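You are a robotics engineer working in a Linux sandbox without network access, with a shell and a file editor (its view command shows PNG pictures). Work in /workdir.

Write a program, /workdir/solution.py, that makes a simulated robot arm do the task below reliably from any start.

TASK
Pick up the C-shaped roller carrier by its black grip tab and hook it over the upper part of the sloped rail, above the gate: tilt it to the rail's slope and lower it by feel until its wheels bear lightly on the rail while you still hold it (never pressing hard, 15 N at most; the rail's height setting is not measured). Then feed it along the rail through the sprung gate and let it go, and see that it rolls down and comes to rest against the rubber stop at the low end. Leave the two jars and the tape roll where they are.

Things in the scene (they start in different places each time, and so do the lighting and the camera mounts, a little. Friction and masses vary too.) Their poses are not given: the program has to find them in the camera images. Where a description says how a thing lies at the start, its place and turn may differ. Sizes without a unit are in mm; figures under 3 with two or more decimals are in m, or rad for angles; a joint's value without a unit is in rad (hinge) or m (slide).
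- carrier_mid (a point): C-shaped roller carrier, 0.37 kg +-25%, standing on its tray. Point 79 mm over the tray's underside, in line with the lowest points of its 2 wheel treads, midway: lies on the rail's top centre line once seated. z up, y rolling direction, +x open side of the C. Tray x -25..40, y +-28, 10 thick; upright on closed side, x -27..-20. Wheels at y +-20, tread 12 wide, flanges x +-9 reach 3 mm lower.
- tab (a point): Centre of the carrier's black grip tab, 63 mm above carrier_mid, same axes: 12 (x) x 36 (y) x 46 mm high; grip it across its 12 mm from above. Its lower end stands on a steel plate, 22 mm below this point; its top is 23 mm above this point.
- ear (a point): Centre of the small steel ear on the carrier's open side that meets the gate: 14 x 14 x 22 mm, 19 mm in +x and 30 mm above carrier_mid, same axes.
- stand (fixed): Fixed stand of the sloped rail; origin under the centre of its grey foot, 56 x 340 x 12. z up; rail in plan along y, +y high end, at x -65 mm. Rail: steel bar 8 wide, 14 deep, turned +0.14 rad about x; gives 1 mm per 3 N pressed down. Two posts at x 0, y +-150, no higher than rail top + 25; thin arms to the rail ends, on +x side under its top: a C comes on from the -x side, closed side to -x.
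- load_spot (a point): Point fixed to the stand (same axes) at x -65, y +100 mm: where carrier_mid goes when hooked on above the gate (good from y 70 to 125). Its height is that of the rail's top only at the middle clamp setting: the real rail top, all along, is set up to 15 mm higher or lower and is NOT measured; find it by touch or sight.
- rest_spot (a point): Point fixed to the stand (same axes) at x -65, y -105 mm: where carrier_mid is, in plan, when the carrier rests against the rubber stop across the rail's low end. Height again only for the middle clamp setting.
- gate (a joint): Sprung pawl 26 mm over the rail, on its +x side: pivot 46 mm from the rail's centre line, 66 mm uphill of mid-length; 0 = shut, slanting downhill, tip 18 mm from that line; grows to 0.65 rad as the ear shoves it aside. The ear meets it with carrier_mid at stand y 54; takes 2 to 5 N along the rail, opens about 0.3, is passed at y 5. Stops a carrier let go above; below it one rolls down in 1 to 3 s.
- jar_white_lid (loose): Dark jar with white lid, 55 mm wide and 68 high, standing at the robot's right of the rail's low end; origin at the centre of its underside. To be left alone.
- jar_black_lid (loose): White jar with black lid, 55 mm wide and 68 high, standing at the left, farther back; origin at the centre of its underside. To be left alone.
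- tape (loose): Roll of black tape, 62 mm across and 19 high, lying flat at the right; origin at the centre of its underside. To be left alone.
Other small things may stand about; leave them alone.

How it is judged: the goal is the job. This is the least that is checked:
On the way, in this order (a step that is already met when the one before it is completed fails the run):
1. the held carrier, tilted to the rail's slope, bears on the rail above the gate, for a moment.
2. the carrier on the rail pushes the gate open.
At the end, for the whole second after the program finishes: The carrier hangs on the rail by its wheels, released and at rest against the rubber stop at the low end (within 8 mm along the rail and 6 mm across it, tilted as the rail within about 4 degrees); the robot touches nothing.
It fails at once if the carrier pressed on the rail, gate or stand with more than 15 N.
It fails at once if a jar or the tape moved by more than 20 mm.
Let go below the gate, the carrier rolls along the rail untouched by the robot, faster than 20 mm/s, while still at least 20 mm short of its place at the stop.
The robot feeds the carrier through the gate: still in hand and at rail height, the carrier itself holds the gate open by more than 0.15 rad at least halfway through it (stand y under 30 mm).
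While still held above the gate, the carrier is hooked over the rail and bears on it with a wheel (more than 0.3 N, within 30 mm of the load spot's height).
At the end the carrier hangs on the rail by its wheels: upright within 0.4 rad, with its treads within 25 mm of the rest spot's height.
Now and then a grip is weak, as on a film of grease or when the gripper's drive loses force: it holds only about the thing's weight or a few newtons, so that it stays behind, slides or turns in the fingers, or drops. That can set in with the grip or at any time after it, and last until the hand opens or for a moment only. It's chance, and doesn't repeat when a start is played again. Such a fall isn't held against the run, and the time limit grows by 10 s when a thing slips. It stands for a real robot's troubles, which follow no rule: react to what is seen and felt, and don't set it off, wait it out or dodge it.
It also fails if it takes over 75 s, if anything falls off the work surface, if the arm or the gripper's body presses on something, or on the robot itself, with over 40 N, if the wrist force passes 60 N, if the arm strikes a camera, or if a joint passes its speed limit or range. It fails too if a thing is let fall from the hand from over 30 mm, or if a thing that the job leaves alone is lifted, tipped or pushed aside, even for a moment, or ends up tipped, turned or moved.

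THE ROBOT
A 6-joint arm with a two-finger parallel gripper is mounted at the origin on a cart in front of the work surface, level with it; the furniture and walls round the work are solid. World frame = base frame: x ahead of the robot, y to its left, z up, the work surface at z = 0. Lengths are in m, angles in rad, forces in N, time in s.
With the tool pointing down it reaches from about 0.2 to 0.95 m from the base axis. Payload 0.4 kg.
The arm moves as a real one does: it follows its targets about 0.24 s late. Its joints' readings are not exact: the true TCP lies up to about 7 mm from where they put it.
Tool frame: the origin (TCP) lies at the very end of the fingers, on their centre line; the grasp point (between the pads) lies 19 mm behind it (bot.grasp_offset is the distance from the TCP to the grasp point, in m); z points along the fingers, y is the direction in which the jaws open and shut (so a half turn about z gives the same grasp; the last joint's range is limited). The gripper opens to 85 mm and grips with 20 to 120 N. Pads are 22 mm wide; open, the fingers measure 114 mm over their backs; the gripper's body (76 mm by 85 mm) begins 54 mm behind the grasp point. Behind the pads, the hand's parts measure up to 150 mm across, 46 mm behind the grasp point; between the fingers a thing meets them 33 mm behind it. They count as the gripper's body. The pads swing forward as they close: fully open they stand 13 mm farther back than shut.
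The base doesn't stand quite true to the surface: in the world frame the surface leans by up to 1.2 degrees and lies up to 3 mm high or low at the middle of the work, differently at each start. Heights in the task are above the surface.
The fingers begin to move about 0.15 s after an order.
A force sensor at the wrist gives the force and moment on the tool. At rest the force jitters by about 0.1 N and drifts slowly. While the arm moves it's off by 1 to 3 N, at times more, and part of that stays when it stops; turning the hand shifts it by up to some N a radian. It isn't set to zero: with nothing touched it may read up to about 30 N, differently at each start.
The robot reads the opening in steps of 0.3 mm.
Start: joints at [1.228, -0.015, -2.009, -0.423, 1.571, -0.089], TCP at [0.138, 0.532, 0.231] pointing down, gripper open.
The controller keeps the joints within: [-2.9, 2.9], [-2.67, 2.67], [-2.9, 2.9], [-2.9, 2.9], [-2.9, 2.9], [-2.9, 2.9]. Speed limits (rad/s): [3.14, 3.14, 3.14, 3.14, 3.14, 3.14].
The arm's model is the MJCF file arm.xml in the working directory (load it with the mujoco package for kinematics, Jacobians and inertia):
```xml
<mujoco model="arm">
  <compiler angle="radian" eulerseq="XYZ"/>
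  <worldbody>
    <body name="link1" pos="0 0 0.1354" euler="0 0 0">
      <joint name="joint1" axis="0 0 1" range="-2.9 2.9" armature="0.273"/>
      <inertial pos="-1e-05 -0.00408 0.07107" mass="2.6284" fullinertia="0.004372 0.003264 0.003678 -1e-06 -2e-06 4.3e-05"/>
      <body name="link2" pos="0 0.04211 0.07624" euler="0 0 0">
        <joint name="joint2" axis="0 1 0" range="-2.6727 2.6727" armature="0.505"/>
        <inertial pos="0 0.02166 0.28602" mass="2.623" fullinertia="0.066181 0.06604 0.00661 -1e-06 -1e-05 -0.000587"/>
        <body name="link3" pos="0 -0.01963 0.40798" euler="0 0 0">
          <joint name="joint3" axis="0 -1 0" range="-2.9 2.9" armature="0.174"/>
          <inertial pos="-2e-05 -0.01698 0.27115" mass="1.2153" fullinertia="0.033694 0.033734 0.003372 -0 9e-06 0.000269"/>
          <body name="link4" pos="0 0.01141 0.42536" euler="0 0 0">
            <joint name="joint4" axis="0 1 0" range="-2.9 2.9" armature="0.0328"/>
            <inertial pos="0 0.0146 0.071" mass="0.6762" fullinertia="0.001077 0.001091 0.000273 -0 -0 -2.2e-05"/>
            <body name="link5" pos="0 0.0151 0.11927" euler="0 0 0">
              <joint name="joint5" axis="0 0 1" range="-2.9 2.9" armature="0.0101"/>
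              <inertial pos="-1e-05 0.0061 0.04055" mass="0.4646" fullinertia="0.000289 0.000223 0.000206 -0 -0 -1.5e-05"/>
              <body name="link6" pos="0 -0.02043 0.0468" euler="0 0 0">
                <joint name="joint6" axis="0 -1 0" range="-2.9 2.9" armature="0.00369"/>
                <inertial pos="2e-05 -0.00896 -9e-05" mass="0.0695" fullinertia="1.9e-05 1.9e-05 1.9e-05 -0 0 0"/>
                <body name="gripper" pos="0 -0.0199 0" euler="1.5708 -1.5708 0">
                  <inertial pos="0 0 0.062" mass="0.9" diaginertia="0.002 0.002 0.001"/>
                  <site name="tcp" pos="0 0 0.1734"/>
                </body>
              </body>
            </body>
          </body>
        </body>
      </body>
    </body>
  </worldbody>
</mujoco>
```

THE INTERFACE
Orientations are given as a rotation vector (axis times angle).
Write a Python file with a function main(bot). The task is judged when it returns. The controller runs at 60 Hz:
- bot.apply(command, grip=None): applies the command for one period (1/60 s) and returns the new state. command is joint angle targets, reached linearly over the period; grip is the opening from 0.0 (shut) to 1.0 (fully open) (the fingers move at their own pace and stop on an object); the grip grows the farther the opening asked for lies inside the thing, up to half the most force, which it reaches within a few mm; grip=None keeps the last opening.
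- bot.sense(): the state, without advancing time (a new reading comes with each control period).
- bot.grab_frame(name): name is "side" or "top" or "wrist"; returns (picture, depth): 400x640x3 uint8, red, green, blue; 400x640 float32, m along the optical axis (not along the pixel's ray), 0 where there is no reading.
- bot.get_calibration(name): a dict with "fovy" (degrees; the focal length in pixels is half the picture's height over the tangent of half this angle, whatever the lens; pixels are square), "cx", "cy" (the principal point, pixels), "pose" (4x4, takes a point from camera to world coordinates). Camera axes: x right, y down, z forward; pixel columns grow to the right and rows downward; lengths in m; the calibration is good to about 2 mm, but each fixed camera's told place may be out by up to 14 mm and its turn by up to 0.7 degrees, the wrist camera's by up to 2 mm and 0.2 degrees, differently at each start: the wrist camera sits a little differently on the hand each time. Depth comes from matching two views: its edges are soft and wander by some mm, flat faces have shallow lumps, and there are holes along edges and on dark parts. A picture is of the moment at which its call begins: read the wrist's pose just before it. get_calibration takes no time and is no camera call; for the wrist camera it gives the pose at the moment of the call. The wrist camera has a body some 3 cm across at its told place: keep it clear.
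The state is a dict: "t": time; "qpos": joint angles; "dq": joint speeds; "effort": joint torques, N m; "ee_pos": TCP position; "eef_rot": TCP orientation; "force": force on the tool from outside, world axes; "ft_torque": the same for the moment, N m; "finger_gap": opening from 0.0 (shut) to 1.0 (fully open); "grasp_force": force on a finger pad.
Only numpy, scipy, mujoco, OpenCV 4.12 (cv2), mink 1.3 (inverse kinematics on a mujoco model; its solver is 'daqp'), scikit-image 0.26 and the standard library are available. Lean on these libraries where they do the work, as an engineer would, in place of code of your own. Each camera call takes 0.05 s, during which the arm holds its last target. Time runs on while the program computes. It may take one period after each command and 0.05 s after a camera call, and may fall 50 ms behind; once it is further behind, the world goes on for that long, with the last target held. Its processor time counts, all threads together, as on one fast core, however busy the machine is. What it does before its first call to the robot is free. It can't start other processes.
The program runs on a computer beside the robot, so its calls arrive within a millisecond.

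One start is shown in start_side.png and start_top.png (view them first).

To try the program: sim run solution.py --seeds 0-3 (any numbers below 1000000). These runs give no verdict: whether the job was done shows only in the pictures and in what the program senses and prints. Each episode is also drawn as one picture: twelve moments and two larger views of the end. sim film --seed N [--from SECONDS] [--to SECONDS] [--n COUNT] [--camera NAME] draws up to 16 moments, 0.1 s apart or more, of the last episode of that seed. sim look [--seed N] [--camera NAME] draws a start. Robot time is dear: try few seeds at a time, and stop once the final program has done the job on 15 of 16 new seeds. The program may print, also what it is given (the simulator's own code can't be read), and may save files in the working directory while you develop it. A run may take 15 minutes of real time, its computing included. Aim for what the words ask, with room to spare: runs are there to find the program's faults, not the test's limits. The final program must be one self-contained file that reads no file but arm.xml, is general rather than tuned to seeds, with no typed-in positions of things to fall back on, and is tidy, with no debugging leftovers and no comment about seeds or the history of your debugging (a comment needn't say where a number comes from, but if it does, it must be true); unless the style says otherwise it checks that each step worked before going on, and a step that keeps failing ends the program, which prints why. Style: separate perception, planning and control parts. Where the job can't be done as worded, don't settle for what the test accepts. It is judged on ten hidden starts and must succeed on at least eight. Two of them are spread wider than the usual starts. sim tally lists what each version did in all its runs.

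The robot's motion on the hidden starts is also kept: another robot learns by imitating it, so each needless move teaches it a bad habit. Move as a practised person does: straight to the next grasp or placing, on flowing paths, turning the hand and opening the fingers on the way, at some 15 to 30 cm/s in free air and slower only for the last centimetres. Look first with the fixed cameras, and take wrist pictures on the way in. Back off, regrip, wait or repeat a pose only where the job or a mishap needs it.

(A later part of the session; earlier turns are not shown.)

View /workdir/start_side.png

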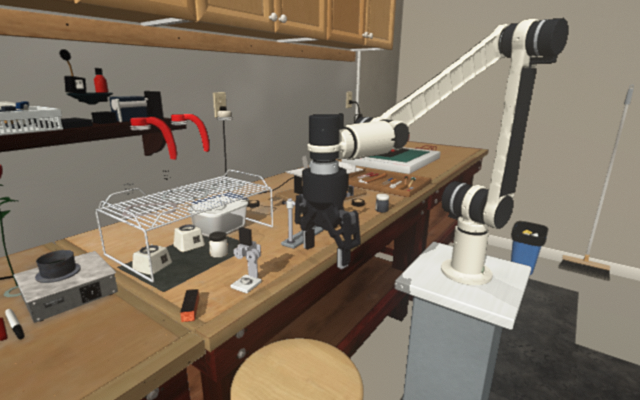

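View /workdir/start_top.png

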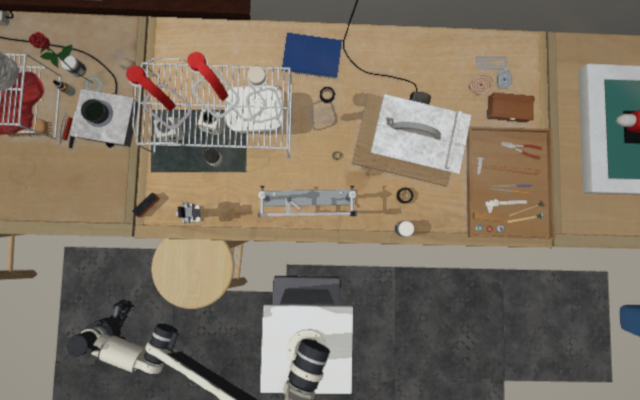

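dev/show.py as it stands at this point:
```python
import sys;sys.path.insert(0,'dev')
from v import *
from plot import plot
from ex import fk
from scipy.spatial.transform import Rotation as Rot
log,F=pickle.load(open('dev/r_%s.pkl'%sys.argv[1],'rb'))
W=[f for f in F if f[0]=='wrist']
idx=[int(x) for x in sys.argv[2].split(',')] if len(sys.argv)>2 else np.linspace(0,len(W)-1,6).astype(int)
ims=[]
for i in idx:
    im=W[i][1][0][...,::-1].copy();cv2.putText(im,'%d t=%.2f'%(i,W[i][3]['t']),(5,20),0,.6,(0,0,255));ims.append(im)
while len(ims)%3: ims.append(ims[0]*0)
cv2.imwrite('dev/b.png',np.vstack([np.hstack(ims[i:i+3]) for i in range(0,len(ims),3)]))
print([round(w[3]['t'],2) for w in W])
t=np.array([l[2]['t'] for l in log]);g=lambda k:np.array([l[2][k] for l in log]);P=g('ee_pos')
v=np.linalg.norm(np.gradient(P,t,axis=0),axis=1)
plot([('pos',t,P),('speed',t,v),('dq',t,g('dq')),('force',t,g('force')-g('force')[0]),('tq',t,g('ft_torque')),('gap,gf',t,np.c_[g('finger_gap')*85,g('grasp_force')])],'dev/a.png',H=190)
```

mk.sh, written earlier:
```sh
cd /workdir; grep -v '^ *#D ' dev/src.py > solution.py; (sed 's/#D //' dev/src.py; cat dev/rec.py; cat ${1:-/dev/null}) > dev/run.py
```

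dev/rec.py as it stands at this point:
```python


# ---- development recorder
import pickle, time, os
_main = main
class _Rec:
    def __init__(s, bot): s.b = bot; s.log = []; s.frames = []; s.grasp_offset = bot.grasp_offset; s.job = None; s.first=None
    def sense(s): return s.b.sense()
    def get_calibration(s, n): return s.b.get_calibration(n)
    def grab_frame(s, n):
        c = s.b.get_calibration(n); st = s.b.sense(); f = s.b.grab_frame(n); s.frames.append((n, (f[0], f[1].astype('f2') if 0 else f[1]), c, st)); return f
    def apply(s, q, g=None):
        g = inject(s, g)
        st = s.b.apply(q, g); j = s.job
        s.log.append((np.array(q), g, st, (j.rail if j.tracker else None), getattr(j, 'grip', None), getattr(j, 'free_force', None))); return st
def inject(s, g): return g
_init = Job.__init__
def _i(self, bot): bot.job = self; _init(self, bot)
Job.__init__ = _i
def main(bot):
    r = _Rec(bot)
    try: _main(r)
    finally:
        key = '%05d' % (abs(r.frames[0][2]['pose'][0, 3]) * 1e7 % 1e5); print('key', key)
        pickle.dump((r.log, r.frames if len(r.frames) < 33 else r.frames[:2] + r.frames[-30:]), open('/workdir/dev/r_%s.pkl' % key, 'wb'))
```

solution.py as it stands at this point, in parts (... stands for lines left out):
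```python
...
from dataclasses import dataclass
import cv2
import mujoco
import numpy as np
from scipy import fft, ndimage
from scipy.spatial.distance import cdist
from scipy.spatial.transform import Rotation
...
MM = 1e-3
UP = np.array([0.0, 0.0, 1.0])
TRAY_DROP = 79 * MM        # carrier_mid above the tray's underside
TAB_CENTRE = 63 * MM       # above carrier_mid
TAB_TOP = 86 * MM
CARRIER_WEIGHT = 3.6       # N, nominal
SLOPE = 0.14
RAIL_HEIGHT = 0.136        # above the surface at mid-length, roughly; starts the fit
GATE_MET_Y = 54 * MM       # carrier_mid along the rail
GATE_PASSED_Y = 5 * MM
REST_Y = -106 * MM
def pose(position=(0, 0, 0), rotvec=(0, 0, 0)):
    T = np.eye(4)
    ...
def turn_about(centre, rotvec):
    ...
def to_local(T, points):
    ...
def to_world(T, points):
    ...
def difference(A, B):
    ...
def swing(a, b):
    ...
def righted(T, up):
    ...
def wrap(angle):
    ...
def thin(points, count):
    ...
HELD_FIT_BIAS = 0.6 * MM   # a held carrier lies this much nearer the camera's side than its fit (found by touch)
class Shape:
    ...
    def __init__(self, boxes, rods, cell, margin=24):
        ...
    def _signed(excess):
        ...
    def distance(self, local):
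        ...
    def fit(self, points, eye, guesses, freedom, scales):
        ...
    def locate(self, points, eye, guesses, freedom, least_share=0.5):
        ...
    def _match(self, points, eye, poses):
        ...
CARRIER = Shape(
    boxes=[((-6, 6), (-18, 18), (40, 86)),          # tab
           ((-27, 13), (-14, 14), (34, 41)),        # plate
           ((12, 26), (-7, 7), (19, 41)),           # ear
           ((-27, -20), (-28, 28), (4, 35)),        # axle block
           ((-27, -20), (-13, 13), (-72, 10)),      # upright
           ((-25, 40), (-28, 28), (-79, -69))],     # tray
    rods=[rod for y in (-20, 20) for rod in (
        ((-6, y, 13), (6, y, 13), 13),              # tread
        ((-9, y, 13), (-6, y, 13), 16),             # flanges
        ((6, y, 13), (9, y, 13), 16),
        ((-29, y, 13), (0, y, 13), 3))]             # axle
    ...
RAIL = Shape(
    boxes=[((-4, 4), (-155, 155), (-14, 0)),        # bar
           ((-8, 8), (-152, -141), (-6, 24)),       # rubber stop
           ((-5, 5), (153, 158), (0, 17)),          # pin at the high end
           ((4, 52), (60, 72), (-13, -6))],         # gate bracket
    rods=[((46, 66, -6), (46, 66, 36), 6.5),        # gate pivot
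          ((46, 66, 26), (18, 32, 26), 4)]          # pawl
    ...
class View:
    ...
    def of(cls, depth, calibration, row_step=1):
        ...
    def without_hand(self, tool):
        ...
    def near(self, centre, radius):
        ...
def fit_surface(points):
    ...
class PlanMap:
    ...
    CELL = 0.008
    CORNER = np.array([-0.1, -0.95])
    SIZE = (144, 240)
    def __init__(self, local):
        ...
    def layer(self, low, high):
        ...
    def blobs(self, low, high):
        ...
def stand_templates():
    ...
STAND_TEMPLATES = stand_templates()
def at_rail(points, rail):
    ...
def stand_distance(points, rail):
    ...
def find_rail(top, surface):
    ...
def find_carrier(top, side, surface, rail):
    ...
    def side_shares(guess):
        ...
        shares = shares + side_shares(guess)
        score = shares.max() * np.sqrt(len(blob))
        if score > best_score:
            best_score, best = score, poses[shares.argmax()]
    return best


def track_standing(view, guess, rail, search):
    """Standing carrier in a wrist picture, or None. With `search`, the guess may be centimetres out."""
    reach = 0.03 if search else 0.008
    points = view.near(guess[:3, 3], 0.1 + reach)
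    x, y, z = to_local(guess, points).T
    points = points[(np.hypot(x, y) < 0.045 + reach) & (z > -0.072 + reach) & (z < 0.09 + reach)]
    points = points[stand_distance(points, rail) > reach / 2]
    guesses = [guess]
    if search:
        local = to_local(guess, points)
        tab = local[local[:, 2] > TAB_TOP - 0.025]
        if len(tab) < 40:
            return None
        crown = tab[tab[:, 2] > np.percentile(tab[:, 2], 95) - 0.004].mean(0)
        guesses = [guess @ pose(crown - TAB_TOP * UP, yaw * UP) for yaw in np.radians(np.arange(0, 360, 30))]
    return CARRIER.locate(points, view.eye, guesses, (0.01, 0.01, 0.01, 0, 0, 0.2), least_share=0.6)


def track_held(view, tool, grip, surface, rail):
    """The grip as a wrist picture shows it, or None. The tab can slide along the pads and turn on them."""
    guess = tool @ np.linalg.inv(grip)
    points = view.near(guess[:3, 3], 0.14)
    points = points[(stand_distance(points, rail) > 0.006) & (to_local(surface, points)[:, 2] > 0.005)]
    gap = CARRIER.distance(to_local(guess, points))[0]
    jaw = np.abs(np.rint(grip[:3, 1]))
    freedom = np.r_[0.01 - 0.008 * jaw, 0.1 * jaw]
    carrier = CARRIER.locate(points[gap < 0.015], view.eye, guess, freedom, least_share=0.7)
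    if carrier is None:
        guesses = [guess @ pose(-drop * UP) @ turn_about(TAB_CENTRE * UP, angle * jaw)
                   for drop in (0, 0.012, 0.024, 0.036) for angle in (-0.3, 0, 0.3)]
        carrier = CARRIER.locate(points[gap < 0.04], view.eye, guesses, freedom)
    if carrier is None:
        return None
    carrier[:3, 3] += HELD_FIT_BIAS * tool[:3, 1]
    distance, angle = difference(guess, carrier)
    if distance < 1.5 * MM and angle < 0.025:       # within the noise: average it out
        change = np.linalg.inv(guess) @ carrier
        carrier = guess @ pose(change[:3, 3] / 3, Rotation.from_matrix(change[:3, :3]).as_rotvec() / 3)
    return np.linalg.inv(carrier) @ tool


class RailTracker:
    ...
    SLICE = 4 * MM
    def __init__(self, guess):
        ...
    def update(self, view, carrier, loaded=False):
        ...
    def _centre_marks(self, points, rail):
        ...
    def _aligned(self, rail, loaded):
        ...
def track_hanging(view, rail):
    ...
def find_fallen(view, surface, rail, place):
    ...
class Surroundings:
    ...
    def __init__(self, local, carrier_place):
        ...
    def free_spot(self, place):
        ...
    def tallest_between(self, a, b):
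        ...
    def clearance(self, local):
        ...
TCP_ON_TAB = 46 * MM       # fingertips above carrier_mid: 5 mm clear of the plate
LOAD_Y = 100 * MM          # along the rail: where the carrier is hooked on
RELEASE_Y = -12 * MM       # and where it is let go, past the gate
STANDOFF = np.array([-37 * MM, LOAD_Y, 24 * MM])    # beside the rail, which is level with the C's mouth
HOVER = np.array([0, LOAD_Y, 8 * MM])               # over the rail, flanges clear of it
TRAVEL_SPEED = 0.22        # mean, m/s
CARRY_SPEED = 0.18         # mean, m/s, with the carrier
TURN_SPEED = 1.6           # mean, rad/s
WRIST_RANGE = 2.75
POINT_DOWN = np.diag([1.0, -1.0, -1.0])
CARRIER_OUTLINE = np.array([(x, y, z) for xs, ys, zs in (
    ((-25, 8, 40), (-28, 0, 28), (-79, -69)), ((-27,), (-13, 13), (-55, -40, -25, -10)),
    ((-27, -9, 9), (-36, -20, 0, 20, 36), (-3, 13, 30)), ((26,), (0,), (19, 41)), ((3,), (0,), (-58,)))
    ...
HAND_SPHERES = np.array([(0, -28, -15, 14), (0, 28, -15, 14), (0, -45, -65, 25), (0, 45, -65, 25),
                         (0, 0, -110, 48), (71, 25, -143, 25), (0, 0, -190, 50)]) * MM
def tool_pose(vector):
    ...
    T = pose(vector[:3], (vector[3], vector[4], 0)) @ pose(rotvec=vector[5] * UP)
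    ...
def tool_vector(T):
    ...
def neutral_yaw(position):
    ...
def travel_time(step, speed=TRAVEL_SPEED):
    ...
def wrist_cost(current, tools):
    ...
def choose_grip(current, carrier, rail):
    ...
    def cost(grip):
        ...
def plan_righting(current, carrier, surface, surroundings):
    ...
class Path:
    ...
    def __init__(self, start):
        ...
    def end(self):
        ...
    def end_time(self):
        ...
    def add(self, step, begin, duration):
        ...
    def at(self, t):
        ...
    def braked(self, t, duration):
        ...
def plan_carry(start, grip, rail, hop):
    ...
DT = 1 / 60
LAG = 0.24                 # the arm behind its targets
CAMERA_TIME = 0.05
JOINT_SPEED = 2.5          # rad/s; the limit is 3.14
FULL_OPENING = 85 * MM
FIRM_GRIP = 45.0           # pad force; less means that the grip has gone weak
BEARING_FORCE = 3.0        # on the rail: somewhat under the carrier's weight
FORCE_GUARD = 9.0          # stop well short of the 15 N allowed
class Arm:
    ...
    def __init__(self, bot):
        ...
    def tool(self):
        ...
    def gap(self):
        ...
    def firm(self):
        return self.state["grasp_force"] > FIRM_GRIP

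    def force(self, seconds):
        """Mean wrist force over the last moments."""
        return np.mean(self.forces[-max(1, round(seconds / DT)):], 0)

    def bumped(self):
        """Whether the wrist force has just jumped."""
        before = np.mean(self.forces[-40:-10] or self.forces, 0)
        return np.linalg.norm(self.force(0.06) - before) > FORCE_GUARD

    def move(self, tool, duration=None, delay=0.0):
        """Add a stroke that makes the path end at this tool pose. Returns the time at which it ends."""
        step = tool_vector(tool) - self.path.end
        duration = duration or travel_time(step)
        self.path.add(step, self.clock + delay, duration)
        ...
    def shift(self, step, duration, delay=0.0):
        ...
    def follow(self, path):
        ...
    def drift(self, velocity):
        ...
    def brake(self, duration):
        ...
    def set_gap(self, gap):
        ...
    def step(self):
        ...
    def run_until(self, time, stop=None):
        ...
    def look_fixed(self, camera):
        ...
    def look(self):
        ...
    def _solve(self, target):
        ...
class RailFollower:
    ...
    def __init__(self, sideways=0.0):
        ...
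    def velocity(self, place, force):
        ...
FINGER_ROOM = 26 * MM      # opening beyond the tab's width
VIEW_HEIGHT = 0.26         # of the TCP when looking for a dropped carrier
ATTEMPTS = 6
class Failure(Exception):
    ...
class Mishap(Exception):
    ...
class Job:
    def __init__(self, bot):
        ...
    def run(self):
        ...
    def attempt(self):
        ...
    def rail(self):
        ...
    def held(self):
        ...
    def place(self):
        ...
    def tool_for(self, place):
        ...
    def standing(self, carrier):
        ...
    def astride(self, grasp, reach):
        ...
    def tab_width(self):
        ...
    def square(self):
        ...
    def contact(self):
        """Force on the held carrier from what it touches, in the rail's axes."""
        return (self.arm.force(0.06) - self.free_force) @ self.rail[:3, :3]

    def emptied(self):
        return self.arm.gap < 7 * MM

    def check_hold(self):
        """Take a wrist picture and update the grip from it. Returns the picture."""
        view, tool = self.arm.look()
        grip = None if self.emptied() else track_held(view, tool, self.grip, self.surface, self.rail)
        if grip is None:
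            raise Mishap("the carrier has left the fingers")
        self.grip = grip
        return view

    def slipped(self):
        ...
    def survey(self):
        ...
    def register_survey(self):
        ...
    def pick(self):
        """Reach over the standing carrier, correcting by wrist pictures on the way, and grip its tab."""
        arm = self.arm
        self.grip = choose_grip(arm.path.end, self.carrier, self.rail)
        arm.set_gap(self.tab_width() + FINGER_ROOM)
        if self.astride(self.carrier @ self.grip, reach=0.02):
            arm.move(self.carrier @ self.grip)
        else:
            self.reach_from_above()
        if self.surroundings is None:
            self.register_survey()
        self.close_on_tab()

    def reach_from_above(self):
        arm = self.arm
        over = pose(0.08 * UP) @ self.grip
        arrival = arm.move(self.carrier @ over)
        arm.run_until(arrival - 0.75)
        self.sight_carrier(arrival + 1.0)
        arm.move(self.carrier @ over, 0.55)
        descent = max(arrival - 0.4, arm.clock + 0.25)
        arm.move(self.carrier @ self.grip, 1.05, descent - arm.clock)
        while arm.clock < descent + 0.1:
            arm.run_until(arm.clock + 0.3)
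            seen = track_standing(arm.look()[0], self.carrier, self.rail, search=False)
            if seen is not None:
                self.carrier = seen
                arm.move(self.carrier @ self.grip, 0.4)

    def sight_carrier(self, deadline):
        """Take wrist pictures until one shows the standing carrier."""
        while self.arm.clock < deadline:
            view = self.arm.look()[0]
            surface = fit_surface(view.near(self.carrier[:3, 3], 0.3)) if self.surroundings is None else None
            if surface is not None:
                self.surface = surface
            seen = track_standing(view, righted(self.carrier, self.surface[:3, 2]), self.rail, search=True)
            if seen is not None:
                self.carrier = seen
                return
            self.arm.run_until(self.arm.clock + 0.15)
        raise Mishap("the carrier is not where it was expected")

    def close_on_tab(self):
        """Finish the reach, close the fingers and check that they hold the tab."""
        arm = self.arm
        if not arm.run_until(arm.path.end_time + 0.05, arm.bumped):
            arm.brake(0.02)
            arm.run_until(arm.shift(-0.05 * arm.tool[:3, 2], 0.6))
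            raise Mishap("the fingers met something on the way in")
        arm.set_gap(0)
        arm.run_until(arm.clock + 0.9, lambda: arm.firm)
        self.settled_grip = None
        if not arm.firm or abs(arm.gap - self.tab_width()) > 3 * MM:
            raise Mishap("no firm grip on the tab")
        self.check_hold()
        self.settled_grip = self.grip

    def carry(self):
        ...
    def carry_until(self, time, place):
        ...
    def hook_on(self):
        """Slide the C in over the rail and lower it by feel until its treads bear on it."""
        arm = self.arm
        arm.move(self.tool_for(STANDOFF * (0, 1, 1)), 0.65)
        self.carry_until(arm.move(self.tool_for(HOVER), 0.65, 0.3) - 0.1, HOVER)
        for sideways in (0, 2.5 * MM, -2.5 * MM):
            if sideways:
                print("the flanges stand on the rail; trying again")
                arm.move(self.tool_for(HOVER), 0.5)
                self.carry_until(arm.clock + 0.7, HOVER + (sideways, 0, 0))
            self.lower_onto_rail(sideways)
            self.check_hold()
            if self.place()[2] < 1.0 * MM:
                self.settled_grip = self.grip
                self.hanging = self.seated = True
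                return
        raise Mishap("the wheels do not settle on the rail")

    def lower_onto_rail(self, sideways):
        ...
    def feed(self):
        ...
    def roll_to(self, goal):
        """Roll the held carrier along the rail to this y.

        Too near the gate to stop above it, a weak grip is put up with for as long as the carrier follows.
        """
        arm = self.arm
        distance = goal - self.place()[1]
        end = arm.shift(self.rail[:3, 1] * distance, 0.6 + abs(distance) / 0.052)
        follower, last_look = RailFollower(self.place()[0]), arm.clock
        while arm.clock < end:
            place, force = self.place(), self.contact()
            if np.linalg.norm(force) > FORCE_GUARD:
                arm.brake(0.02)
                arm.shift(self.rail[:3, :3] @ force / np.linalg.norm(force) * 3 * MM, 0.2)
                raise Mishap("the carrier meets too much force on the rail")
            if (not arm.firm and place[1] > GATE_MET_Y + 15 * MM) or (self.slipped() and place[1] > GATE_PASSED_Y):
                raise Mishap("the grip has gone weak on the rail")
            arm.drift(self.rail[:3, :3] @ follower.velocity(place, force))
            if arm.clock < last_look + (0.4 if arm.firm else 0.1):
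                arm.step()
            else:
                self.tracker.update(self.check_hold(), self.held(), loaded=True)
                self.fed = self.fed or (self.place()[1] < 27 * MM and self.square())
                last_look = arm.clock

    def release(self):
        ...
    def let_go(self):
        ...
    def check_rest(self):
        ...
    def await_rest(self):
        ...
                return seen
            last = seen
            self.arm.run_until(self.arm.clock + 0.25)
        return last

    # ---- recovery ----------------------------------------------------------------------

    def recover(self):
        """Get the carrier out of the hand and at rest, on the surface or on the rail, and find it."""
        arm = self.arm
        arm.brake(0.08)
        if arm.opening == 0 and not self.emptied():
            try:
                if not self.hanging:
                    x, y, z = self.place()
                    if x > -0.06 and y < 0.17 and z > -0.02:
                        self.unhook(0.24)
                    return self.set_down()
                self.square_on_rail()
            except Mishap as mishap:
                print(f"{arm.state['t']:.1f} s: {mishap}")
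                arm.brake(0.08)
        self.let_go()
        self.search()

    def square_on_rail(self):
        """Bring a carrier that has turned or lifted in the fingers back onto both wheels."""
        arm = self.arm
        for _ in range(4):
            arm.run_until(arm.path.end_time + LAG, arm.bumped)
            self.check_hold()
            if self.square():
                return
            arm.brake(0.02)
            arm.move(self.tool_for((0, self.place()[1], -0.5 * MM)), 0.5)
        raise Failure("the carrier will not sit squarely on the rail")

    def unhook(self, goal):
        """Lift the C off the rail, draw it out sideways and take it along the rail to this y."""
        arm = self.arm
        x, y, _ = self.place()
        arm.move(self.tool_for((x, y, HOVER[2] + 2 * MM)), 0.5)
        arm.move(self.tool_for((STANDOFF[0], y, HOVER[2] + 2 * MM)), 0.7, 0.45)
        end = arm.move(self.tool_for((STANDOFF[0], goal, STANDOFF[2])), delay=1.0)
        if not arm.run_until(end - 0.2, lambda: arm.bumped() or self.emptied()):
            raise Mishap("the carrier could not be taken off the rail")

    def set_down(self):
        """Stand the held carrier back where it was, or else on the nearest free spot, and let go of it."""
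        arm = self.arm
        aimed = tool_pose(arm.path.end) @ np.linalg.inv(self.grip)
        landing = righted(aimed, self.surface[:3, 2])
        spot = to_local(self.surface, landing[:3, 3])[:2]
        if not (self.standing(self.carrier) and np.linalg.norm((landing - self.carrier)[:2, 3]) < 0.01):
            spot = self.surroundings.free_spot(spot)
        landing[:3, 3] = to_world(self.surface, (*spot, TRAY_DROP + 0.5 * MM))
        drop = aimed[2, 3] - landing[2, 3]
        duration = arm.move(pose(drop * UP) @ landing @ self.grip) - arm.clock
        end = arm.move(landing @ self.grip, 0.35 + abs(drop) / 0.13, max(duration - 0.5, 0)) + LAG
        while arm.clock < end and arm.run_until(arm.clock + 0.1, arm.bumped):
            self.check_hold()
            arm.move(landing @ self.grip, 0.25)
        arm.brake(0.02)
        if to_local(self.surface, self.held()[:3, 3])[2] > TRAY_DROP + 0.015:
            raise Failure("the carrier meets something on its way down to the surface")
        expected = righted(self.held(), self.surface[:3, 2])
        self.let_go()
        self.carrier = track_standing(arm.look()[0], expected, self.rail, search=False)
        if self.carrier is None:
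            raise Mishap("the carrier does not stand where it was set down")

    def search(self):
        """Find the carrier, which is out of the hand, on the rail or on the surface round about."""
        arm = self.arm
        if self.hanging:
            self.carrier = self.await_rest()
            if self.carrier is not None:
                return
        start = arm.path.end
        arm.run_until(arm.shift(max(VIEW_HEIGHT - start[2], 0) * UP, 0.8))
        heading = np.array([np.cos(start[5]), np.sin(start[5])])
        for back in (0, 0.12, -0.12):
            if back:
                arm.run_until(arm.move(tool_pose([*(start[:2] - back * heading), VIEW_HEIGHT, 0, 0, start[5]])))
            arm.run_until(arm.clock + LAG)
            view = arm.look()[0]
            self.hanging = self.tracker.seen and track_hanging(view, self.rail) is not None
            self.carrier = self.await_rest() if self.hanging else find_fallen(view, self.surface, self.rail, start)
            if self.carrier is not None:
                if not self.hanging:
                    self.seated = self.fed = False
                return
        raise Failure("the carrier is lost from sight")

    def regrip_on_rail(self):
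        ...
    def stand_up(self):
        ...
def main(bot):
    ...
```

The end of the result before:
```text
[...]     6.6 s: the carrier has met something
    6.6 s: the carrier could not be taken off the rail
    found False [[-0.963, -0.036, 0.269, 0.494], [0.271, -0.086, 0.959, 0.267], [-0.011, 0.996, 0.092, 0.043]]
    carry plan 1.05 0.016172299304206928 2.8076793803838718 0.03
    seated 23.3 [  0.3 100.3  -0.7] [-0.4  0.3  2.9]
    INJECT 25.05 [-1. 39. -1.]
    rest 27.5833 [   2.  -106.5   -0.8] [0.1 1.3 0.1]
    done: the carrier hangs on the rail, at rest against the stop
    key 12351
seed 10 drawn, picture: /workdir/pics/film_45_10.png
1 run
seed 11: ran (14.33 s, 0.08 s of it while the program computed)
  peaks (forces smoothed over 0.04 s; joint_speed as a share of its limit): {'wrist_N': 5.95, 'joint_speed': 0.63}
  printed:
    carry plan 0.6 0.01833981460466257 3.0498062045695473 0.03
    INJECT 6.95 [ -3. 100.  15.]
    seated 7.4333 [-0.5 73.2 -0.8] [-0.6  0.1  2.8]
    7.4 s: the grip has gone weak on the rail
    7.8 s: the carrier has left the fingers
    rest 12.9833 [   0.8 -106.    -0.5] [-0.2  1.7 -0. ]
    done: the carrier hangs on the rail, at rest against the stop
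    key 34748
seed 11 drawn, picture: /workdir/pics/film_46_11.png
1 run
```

```bash
cd /workdir; sed -i 's/len(r.frames) < 33 else r.frames\[:2\] + r.frames\[-30:\]/len(r.frames) < 33 else r.frames[:32]/' dev/rec.py; sim film --seed 10 --from 5.2 --to 8 --n 12 --camera wrist; python - <<'E'
import sys;sys.path.insert(0,'dev')
from run import *
log,F=pickle.load(open('dev/r_12351.pkl','rb'))
R=log[-1][3]
for l in log[180:420:6]:
    s=l[2]
    if l[4] is None: continue
    c=(pose(s['ee_pos'],s['eef_rot'])@np.linalg.inv(l[4]))
    print(round(s['t'],2),(to_local(R,c[:3,3])*1e3).round(),(to_local(l[3],c[:3,3])*1e3).round(),np.degrees(Rotation.from_matrix(R[:3,:3].T@c[:3,:3]).as_rotvec()).round(),(s['force']-log[0][2]['force']).round(1),round(s['grasp_force']))
E
```

```text
picture: /workdir/pics/part_0_10.png
3.39 [-104.  250.  -57.] [-101.  254.  -53.] [  -4.   -9. -138.] [ 0.1 -0.2  0. ] 0
3.49 [-104.  248.  -67.] [-101.  252.  -64.] [  -4.   -9. -137.] [ 0.1 -0.6 -0.1] 0
3.59 [-104.  246.  -77.] [-102.  250.  -74.] [  -4.   -9. -137.] [0.1 0.  0.1] 0
3.69 [-105.  245.  -85.] [-102.  249.  -82.] [  -4.   -9. -136.] [ 0.1 -0.4  1.2] 0
3.79 [-105.  244.  -91.] [-102.  248.  -87.] [  -4.   -9. -136.] [ 0.2 -0.6  0.7] 0
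3.89 [-105.  244.  -93.] [-102.  248.  -90.] [  -4.   -9. -136.] [ 0.3 -0.1  0.5] 0
3.99 [-105.  244.  -95.] [-102.  248.  -91.] [  -4.   -9. -136.] [0.3 0.1 0.3] 0
4.09 [-105.  244.  -95.] [-102.  249.  -91.] [  -4.   -9. -136.] [1.8 0.7 2.6] 60
4.24 [-105.  243.  -96.] [-102.  247.  -92.] [  -4.   -8. -136.] [-0.9  0.2  3.6] 60
4.34 [-105.  243.  -96.] [-102.  247.  -92.] [  -4.   -8. -136.] [-1.   0.4  3.5] 60
4.49 [-107.  240.  -95.] [-104.  244.  -92.] [  -5.   -9. -136.] [-0.1 -0.6 -4.2] 59
4.59 [-109.  240.  -91.] [-106.  244.  -88.] [  -5.   -9. -136.] [ 0.  -2.3 -4.9] 59
4.69 [-107.  242.  -83.] [-104.  246.  -79.] [  -5.   -9. -135.] [-0.4 -0.8 -4.2] 59
4.84 [-104.  242.  -71.] [-102.  246.  -67.] [  -5.   -8. -133.] [ 1.5 -0.2 -2. ] 59
4.94 [-103.  238.  -64.] [-100.  242.  -61.] [  -5.   -8. -129.] [ 1.   1.1 -3.4] 59
5.09 [-99. 228. -53.] [-96. 232. -49.] [  -6.   -8. -120.] [ 0.2 -0.9 -5.2] 59
5.19 [-95. 219. -44.] [-92. 224. -41.] [  -6.   -7. -113.] [-1.9  1.5 -5.6] 59
5.29 [-91. 209. -34.] [-87. 214. -31.] [  -6.   -6. -104.] [ 0.3 -1.7 -4.2] 59
5.44 [-83. 191. -19.] [-82. 187. -18.] [ -7.  -5. -88.] [ 0.4 -1.4 -5.9] 59
5.54 [-77. 178.  -9.] [-76. 175.  -9.] [ -7.  -5. -76.] [-0.  -0.1 -5. ] 59
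5.69 [-67. 160.   3.] [-67. 160.   3.] [ -7.  -3. -59.] [-0.3 -0.3 -3.5] 59
5.79 [-61. 149.  10.] [-60. 149.  10.] [ -7.  -2. -47.] [-0.2 -0.7 -5.4] 59
5.89 [-54. 139.  15.] [-53. 139.  15.] [ -6.  -2. -36.] [ 0.3  1.  -4.4] 59
6.04 [-46. 124.  20.] [-45. 124.  20.] [ -4.  -1. -22.] [ 0.1  2.  -2.1] 59
6.19 [-41. 109.  23.] [-40. 110.  23.] [ -3.  -0. -11.] [-1.4 -3.2 -4.9] 59
6.29 [-39. 104.  24.] [-37. 105.  24.] [-2. -0. -6.] [-0.8 -2.  -4.9] 59
6.39 [-36. 100.  25.] [-35. 101.  25.] [-1. -0. -3.] [-0.3 -0.9 -3. ] 59
6.54 [-30.  97.  24.] [-29.  99.  23.] [-1.  0. -1.] [-0.5 -0.1 -4.1] 59
6.64 [-27. 100.  20.] [-26. 102.  20.] [ 0.  1. -0.] [-15.1   1.5  -3.1] 60
6.74 [-25. 101.  14.] [-24. 103.  14.] [0. 2. 0.] [-32.1   1.3   3.5] 71
6.84 [-14.  98.  16.] [-13. 100.  16.] [-0.  1.  0.] [-0.1 -3.3  0.9] 0
6.94 [-4. 98. 23.] [ -3. 100.  23.] [-0. -0.  0.] [ 0.2 -0.6  1.5] 0
7.04 [-3. 99. 21.] [ -2. 101.  21.] [-0. -0.  0.] [ 0.4 -0.1  0.3] 0
7.14 [-3. 99. 21.] [ -2. 101.  20.] [-0. -0.  1.] [ 0.3 -1.2 -0.3] 0
7.24 [-2. 99. 22.] [ -1. 101.  21.] [-0. -0.  1.] [ 0.  -0.7  0.3] 0
7.34 [-2. 99. 23.] [ -1. 101.  23.] [-0.  0.  0.] [-0.2 -0.4  0.3] 0
7.44 [ -2. 100.  28.] [ -1. 101.  27.] [-0.  0.  0.] [-0.3  0.1 -0.2] 0
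7.54 [ -2. 101.  34.] [ -1. 102.  34.] [-0.  0.  0.] [-0.8 -0.7  0.6] 0
7.64 [ -2. 102.  40.] [ -1. 103.  40.] [-0. -0.  0.] [ 0.1 -0.8  0.5] 0
7.74 [ -2. 102.  46.] [ -1. 104.  45.] [-0. -0.  0.] [ 0.2 -1.4  1.3] 0
```

View /workdir/pics/part_0_10.png

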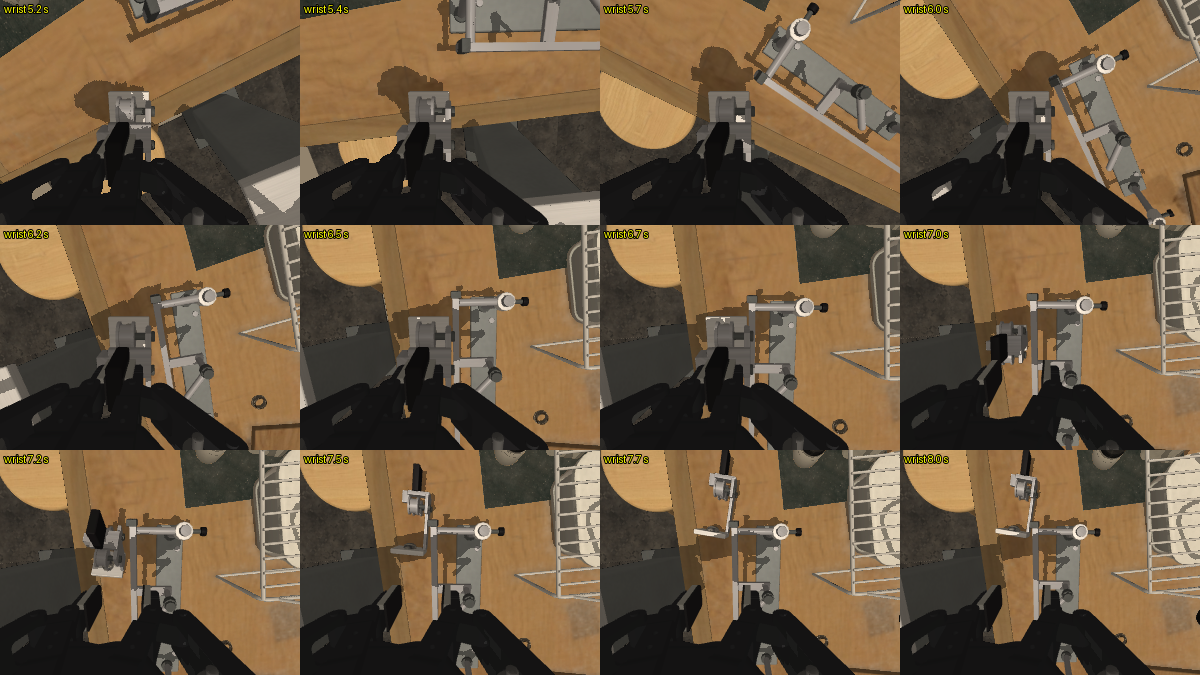

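```bash
cd /workdir; sh dev/mk.sh; cat > dev/i.py <<'E'
def _stop(self): raise Failure('dev stop')
Job.carry=_stop
E
sh dev/mk.sh dev/i.py; sim run dev/run.py --seeds 10 | tail -12; cat > dev/t5.py <<'E'
import sys,time,glob;sys.path.insert(0,'.')
from solution import *
import pickle
for fn in sorted(glob.glob('dev/r_*.pkl')):
    try: log,F=pickle.load(open(fn,'rb'))
    except Exception: continue
    l=[l for l in log if l[2]['grasp_force']>50][0];car=pose(l[2]['ee_pos'],l[2]['eef_rot'])@np.linalg.inv(l[4]);rail=l[3];print(fn)
    for n,f,c,s in F[2:]:
        if s['t']>l[2]['t']+.7:break
        v=View.of(f[1],c,3).without_hand(pose(s['ee_pos'],s['eef_rot']));p=v.near(car[:3,3],.11);x,y,z=to_local(car,p).T
        out=[]
        for zl in(-.042,-.072):
            q=p[(np.hypot(x,y)<.06)&(z>zl)&(z<.1)]
            if len(q)<20: continue
            P,sh=CARRIER.fit(thin(q,600),v.eye,[car,car@pose(rotvec=np.pi*UP)],(0.01, 0.01, 0.01, 0, 0, 0.2),np.r_[np.geomspace(.008,.002,7),[.0015]*3]);out+=[len(q),sh.round(2)]
        print('   ',round(s['t'],2),*out)
E
python dev/t5.py; python dev/show.py 12351 0,1,2
```

View /workdir/dev/b.png

```text
seed 10: ran (5.46 s, 0.07 s of it while the program computed)
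  peaks (forces smoothed over 0.04 s; joint_speed as a share of its limit): {'wrist_N': 5.63, 'joint_speed': 0.92}
  printed:
          share 1019 [0.8]
          share 1626 [0.64]
          share 1654 [0.63]
    t 4.11 [-102.   247.1  -92.1] grip [-0.9 -1.2 46.9] slip [0. 0.] 60
    stopped: dev stop
    key 12351
seed 10 drawn, picture: /workdir/pics/film_47_10.png
1 run
dev/r_03917.pkl
    1.38 422 [0.83 0.75] 925 [0.8  0.64]
    1.62 294 [0.87 0.7 ] 774 [0.84 0.63]
    1.85 482 [0.89 0.64] 967 [0.88 0.61]
    2.08 979 [0.91 0.76] 1434 [0.88 0.66]
    2.47 961 [0.91 0.76] 1366 [0.89 0.66]
    3.85 1114 [0.93 0.63] 1942 [0.88 0.55]
    4.18 1115 [0.93 0.63] 1940 [0.87 0.54]
    4.52 1191 [0.49 0.52] 1923 [0.65 0.52]
dev/r_10587.pkl
    2.92 978 [0.92 0.79] 1238 [0.88 0.7 ]
    3.98 1120 [0.91 0.62] 1603 [0.89 0.59]
    4.28 1098 [0.92 0.62] 1571 [0.9  0.59]
    4.58 1089 [0.9  0.57] 1575 [0.86 0.49]
dev/r_12351.pkl
    1.43 290 [0.78 0.82]
    1.62 125 [0.86 0.86] 536 [0.69 0.82]
    2.38 935 [0.84 0.9 ] 1472 [0.72 0.88]
    3.02 957 [0.8  0.92] 1282 [0.71 0.9 ]
    4.11 1131 [0.63 0.93] 1574 [0.6 0.9]
dev/r_31885.pkl
    1.57 810 [0.9  0.68] 1480 [0.87 0.62]
    1.81 1241 [0.88 0.77] 1468 [0.89 0.72]
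    2.19 947 [0.89 0.74] 1061 [0.88 0.71]
    3.58 1125 [0.91 0.61] 1567 [0.91 0.59]
    3.91 1116 [0.92 0.63] 1556 [0.91 0.61]
    4.22 1119 [0.91 0.55] 1572 [0.9  0.47]
dev/r_32371.pkl
    2.62 926 [0.9  0.78] 1200 [0.88 0.69]
    3.73 1045 [0.92 0.66] 1519 [0.89 0.6 ]
    4.03 1065 [0.92 0.65] 1518 [0.9 0.6]
    4.33 1033 [0.9  0.63] 1534 [0.88 0.52]
dev/r_34748.pkl
    1.37 1629 [0.88 0.8 ] 2478 [0.86 0.7 ]
    1.72 1151 [0.92 0.78] 1733 [0.87 0.67]
    2.07 879 [0.9  0.76] 1216 [0.88 0.66]
    3.17 1099 [0.91 0.65] 1572 [0.9  0.61]
    3.47 1097 [0.92 0.64] 1578 [0.9 0.6]
    3.77 1102 [0.9 0.6] 1590 [0.89 0.53]
dev/r_54182.pkl
    1.69 968 [0.9  0.69] 1585 [0.84 0.6 ]
    2.04 733 [0.91 0.75] 1182 [0.87 0.67]
    2.39 921 [0.9  0.77] 1231 [0.88 0.69]
    3.49 1053 [0.93 0.65] 1552 [0.89 0.61]
    3.79 1073 [0.92 0.65] 1585 [0.91 0.62]
    4.09 1063 [0.92 0.62] 1549 [0.9  0.55]
dev/r_58770.pkl
    1.48 1146 [0.9  0.72] 1808 [0.86 0.64]
    1.86 866 [0.91 0.77] 1334 [0.87 0.66]
    2.24 931 [0.91 0.77] 1210 [0.89 0.69]
    3.31 1057 [0.92 0.67] 1571 [0.91 0.62]
    3.56 1057 [0.91 0.64] 1562 [0.91 0.6 ]
    3.74 1084 [0.9  0.59] 1591 [0.88 0.57]
    3.92 1055 [0.92 0.64] 1545 [0.91 0.61]
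dev/r_69222.pkl
    1.56 859 [0.89 0.77] 1410 [0.85 0.67]
    1.94 603 [0.9 0.8] 1083 [0.87 0.7 ]
    2.33 992 [0.9  0.76] 1385 [0.88 0.66]
    3.41 1145 [0.93 0.65] 1987 [0.89 0.54]
    3.74 1131 [0.92 0.65] 1973 [0.9  0.55]
    4.08 1177 [0.67 0.53] 1972 [0.75 0.55]
dev/r_79155.pkl
    2.06 946 [0.9  0.78] 1224 [0.89 0.7 ]
    3.16 1106 [0.93 0.64] 1907 [0.89 0.54]
    3.46 1112 [0.93 0.64] 1923 [0.88 0.54]
    3.76 1119 [0.93 0.6 ] 1934 [0.88 0.54]
dev/r_79277.pkl
    1.54 1572 [0.9  0.75] 2348 [0.86 0.67]
    1.93 970 [0.91 0.72] 1438 [0.87 0.63]
    2.31 930 [0.9  0.76] 1231 [0.9  0.69]
    3.39 1078 [0.92 0.64] 1596 [0.91 0.6 ]
    3.73 1087 [0.93 0.64] 1589 [0.91 0.6 ]
    4.06 1128 [0.91 0.57] 1631 [0.89 0.47]
dev/r_86127.pkl
    2.23 515 [0.81 0.75]
    2.46 131 [0.88 0.82] 703 [0.82 0.71]
    2.69 573 [0.9  0.65] 1120 [0.86 0.6 ]
    2.92 956 [0.92 0.73] 1446 [0.89 0.64]
    3.31 1028 [0.91 0.74] 1480 [0.88 0.63]
    4.69 1094 [0.93 0.63] 1923 [0.89 0.55]
    5.03 1067 [0.92 0.61] 1909 [0.88 0.55]
    5.36 1081 [0.93 0.62] 1903 [0.88 0.52]
[1.43, 1.62, 2.38, 3.02, 4.11]
```

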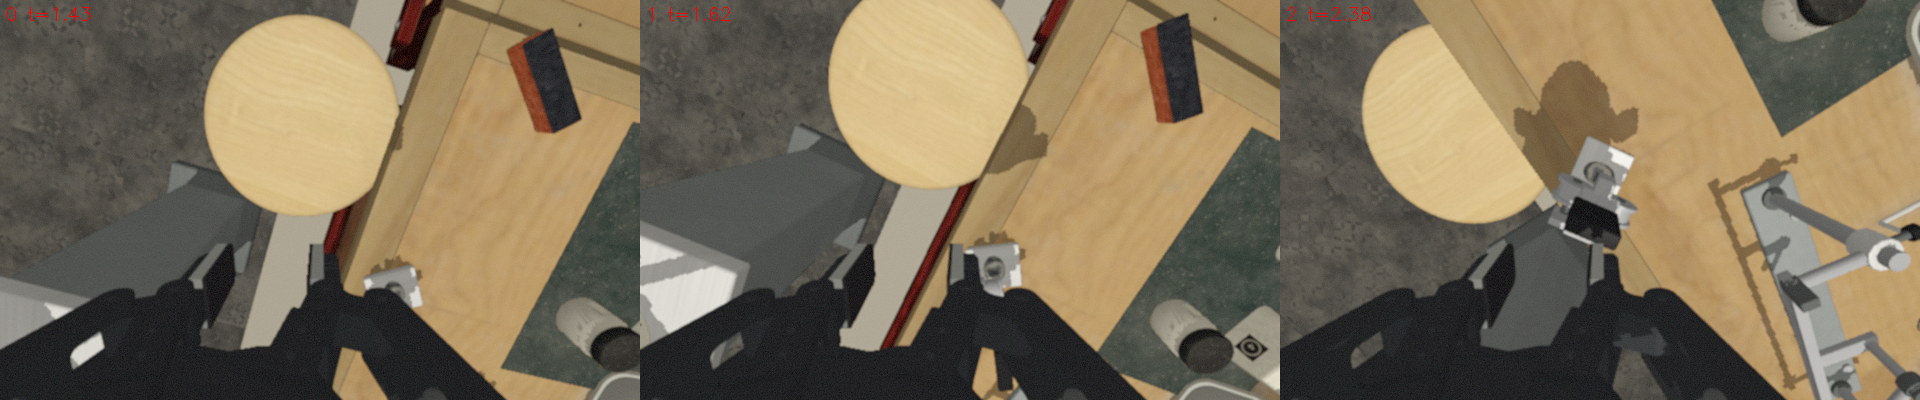

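```bash
cd /workdir; python - <<'E'
s=open('dev/src.py').read()
def rep(a,b):
    global s
    assert s.count(a)==1,(s.count(a),a)
    s=s.replace(a,b)
def between(a,b,new):
    global s
    i=s.index(a);j=s.index(b,i);s=s[:i]+new+s[j:]
between("def track_standing","def track_held",'''def track_standing(view, guess, surface, rail, search=False):
    """Standing carrier in a wrist picture, or None. With `search`, the guess may be centimetres out.

    Its two sides look much alike, so both are always tried, and only when its head shows well.
    """
    reach = 0.03 if search else 0.008
    points = view.near(guess[:3, 3], 0.1 + reach)
    height = to_local(surface, points)[:, 2]
    points = points[(np.linalg.norm(to_local(guess, points)[:, :2], axis=1) < 0.05 + reach) & (height > 0.006)
                    & (height < TRAY_DROP + TAB_TOP + 0.01) & (stand_distance(points, rail) > reach / 2)]
    height = to_local(surface, points)[:, 2] - TRAY_DROP
    if (height > 0).sum() < 400:
        return None
    if search:
        if (height > TAB_TOP - 0.005).sum() < 40:
            return None
        guess = guess.copy()
        guess[:3, 3] = np.median(points[height > TAB_TOP - 0.005], 0) - TAB_TOP * guess[:3, 2]
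    guesses = [guess @ pose(rotvec=yaw * UP) for yaw in np.radians(np.arange(0, 360, 30 if search else 180))]
    carrier = CARRIER.locate(points, view.eye, guesses, (0.01, 0.01, 0.01, 0, 0, 0.2), least_share=0.65)
    if carrier is None:
        return None
    points = points[CARRIER.distance(to_local(carrier, points))[0] < 0.02]
    return CARRIER.locate(points, view.eye, [carrier, carrier @ pose(rotvec=np.pi * UP)],
                          (0.01, 0.01, 0.01, 0, 0, 0.2), least_share=0.76)


''')
rep('''            seen = track_standing(arm.look()[0], self.carrier, self.rail, search=False)
            if seen is not None:
''','''            seen = track_standing(arm.look()[0], self.carrier, self.surface, self.rail)
            if seen is not None:
                if difference(seen, self.carrier)[1] > 0.3:
                    raise Mishap("the pictures disagree on how the carrier is turned")
''')
rep('''            seen = track_standing(view, righted(self.carrier, self.surface[:3, 2]), self.rail, search=True)
            if seen is not None:
                self.carrier = seen
                return
''','''            guess = righted(self.carrier, self.surface[:3, 2])
            seen = track_standing(view, guess, self.surface, self.rail, search=True)
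            if seen is not None:
                self.carrier = seen
                return
''')
rep('''        arm.move(self.carrier @ over, 0.55)
        descent = max(arrival - 0.4, arm.clock + 0.25)
''','''        self.grip = choose_grip(arm.path.end, self.carrier, self.rail)
        corrected = arm.move(self.carrier @ pose(0.08 * UP) @ self.grip)
        descent = max(arrival - 0.4, corrected - 0.25)
''')
rep('''        over = pose(0.08 * UP) @ self.grip
        arrival = arm.move(self.carrier @ over)
''','''        arrival = arm.move(self.carrier @ pose(0.08 * UP) @ self.grip)
''')
rep("track_standing(arm.look()[0], expected, self.rail, search=False)","track_standing(arm.look()[0], expected, self.surface, self.rail)")
rep("                self.hanging = self.seated = True\n","                self.hanging, self.seated = True, arm.firm\n")
between("    def recover(self):","    def square_on_rail",'''    def recover(self):
        """Get the carrier out of the hand and at rest, on the surface or on the rail, and find it."""
        arm = self.arm
        self.halt()
        for _ in range(3):
            if not self.holding():
                break
            try:
                if self.hanging:
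                    self.square_on_rail()
                    break
                x, y, z = self.place()
                if x > -0.06 and y < 0.17 and z > -0.02:
                    self.unhook(0.24)
                self.set_down()
                return
            except Mishap as mishap:
                print(f"{arm.state['t']:.1f} s: {mishap}")
                self.halt()
        else:
            if self.holding():
                raise Failure("the carrier cannot be put down safely")
        self.let_go()
        self.search()

    def halt(self):
        """Stop, and back away from whatever the hand or the carrier has run into."""
        arm = self.arm
        if not arm.bumped():
            arm.brake(0.08)
            return
        push = arm.force_jump()
        arm.path = Path(tool_vector(arm.tool))
        arm.run_until(arm.shift(push / np.linalg.norm(push) * 5 * MM, 0.15) + 0.8)

''')
rep('''    def bumped(self):
        """Whether the wrist force has just jumped."""
        before = np.mean(self.forces[-40:-10] or self.forces, 0)
        return np.linalg.norm(self.force(0.06) - before) > FORCE_GUARD
''','''    def force_jump(self):
        return self.force(0.05) - np.mean(self.forces[-40:-10] or self.forces, 0)

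    def bumped(self):
        return np.linalg.norm(self.force_jump()) > FORCE_GUARD
''')
rep('''    def check_hold(self):''','''    def holding(self):
        return self.arm.opening == 0 and abs(self.arm.gap - self.tab_width()) < 1.5 * MM

    def check_hold(self):''')
rep('''            arm.brake(0.02)
            arm.run_until(arm.shift(-0.05 * arm.tool[:3, 2], 0.6))
''','')
rep('''        arm.run_until(arm.shift(max(VIEW_HEIGHT - start[2], 0) * UP, 0.8))
''','''        arm.run_until(arm.shift(max(VIEW_HEIGHT - start[2], 0) * UP, 0.9))
''')
rep('''        if not arm.firm or abs(arm.gap - self.tab_width()) > 3 * MM:''','''        if not (arm.firm and self.holding()):''')
rep('''        if grip is None:
            raise Mishap("the carrier has left the fingers")''','''        if grip is None:
            raise Mishap("the carrier is not seen between the fingers")''')
open('dev/src.py','w').write(s)
E
sh dev/mk.sh;  sim run dev/run.py --seeds 10,5,12-17 > dev/o.txt;  grep -Ev "^    t |^       rail |  share [0-9]|drawn" dev/o.txt
```

```text
seed 10: ran (13.47 s, 0.07 s of it while the program computed)
  peaks (forces smoothed over 0.04 s; joint_speed as a share of its limit): {'wrist_N': 4.63, 'joint_speed': 0.45}
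  printed:
    carry plan 0.0 0.024 1.6717688278448795 0.03
    seated 7.875 [  0.3 100.2  -0.9] [-0.6 -0.1  2.9]
    rest 12.125 [  -0.4 -105.7   -1.2] [-0.1  0.4  0. ]
    done: the carrier hangs on the rail, at rest against the stop
    key 12351
seed 5: ran (14.71 s, 0.07 s of it while the program computed)
  peaks (forces smoothed over 0.04 s; joint_speed as a share of its limit): {'wrist_N': 4.23, 'joint_speed': 0.52}
  printed:
    carry plan 0.44999999999999996 0.017077730021396197 2.1441876609066672 0.03
    seated 9.1083 [  0.3 100.   -0.7] [-0.6  0.2  2.9]
    rest 13.3583 [-1.000e-01 -1.056e+02 -5.000e-01] [ 0.2  0.4 -0.1]
    done: the carrier hangs on the rail, at rest against the stop
    key 86127
seed 12: ran (13.41 s, 0.07 s of it while the program computed)
  peaks (forces smoothed over 0.04 s; joint_speed as a share of its limit): {'wrist_N': 5.33, 'joint_speed': 0.74}
  printed:
    carry plan 0.0 0.01933451310137002 2.080682531826899 0.03
    seated 7.7917 [  0.2 100.2  -0.4] [-0.4  0.2  2.6]
    rest 12.0583 [  -0.9 -104.9   -0.9] [ 0.   0.2 -0.1]
    done: the carrier hangs on the rail, at rest against the stop
    key 92146
seed 13: ran (14.46 s, 0.07 s of it while the program computed)
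  peaks (forces smoothed over 0.04 s; joint_speed as a share of its limit): {'wrist_N': 5.02, 'joint_speed': 0.64}
  printed:
    carry plan 0.75 0.018833408758962247 3.2262888170623856 0.03
    seated 8.8583 [  0.2 100.2  -1. ] [-0.6  0.1  3.3]
    rest 13.1083 [   1.2 -106.8   -1.1] [0.2 0.6 0. ]
    done: the carrier hangs on the rail, at rest against the stop
    key 85299
seed 14: ran (14.09 s, 0.07 s of it while the program computed)
  peaks (forces smoothed over 0.04 s; joint_speed as a share of its limit): {'wrist_N': 5.14, 'joint_speed': 0.6}
  printed:
    carry plan 0.6 0.017173073417729053 2.6079788006153795 0.03
    seated 8.4917 [ 0.4 99.8 -0.8] [-0.6  0.4  3.2]
    rest 12.7417 [   1.8 -105.4   -1.2] [-0.1  0.5 -0.1]
    done: the carrier hangs on the rail, at rest against the stop
    key 33866
seed 15: ran (13.95 s, 0.08 s of it while the program computed)
  peaks (forces smoothed over 0.04 s; joint_speed as a share of its limit): {'wrist_N': 5.22, 'joint_speed': 0.33}
  printed:
    carry plan 0.0 0.018257878546469174 2.1821752332326017 0.03
    seated 8.35 [  0.3 100.1  -1. ] [-0.6 -0.2  3.1]
    rest 12.6 [  -0.6 -104.8   -1.1] [-0.2 -0.2 -0.1]
    done: the carrier hangs on the rail, at rest against the stop
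    key 08207
seed 16: ran (13.06 s, 0.07 s of it while the program computed)
  peaks (forces smoothed over 0.04 s; joint_speed as a share of its limit): {'wrist_N': 4.31, 'joint_speed': 0.49}
  printed:
    carry plan 0.0 0.018227389305348236 1.9482641223700585 0.03
    seated 7.4583 [  0.3 100.2  -0.9] [-0.1 -0.5  2.7]
    rest 11.7083 [  -0.9 -105.3   -0.5] [ 0.  -0.2 -0.1]
    done: the carrier hangs on the rail, at rest against the stop
    key 41524
seed 17: ran (13.69 s, 0.07 s of it while the program computed)
  peaks (forces smoothed over 0.04 s; joint_speed as a share of its limit): {'wrist_N': 4.52, 'joint_speed': 0.65}
  printed:
    carry plan 0.6 0.01573054904379247 2.0089623411628694 0.03
    seated 8.0917 [  0.3 100.1  -0.4] [-0.4  0.1  3.1]
    rest 12.3417 [  -1.2 -105.5   -0.7] [0.  0.2 0. ]
    done: the carrier hangs on the rail, at rest against the stop
    key 77911
8 run
```

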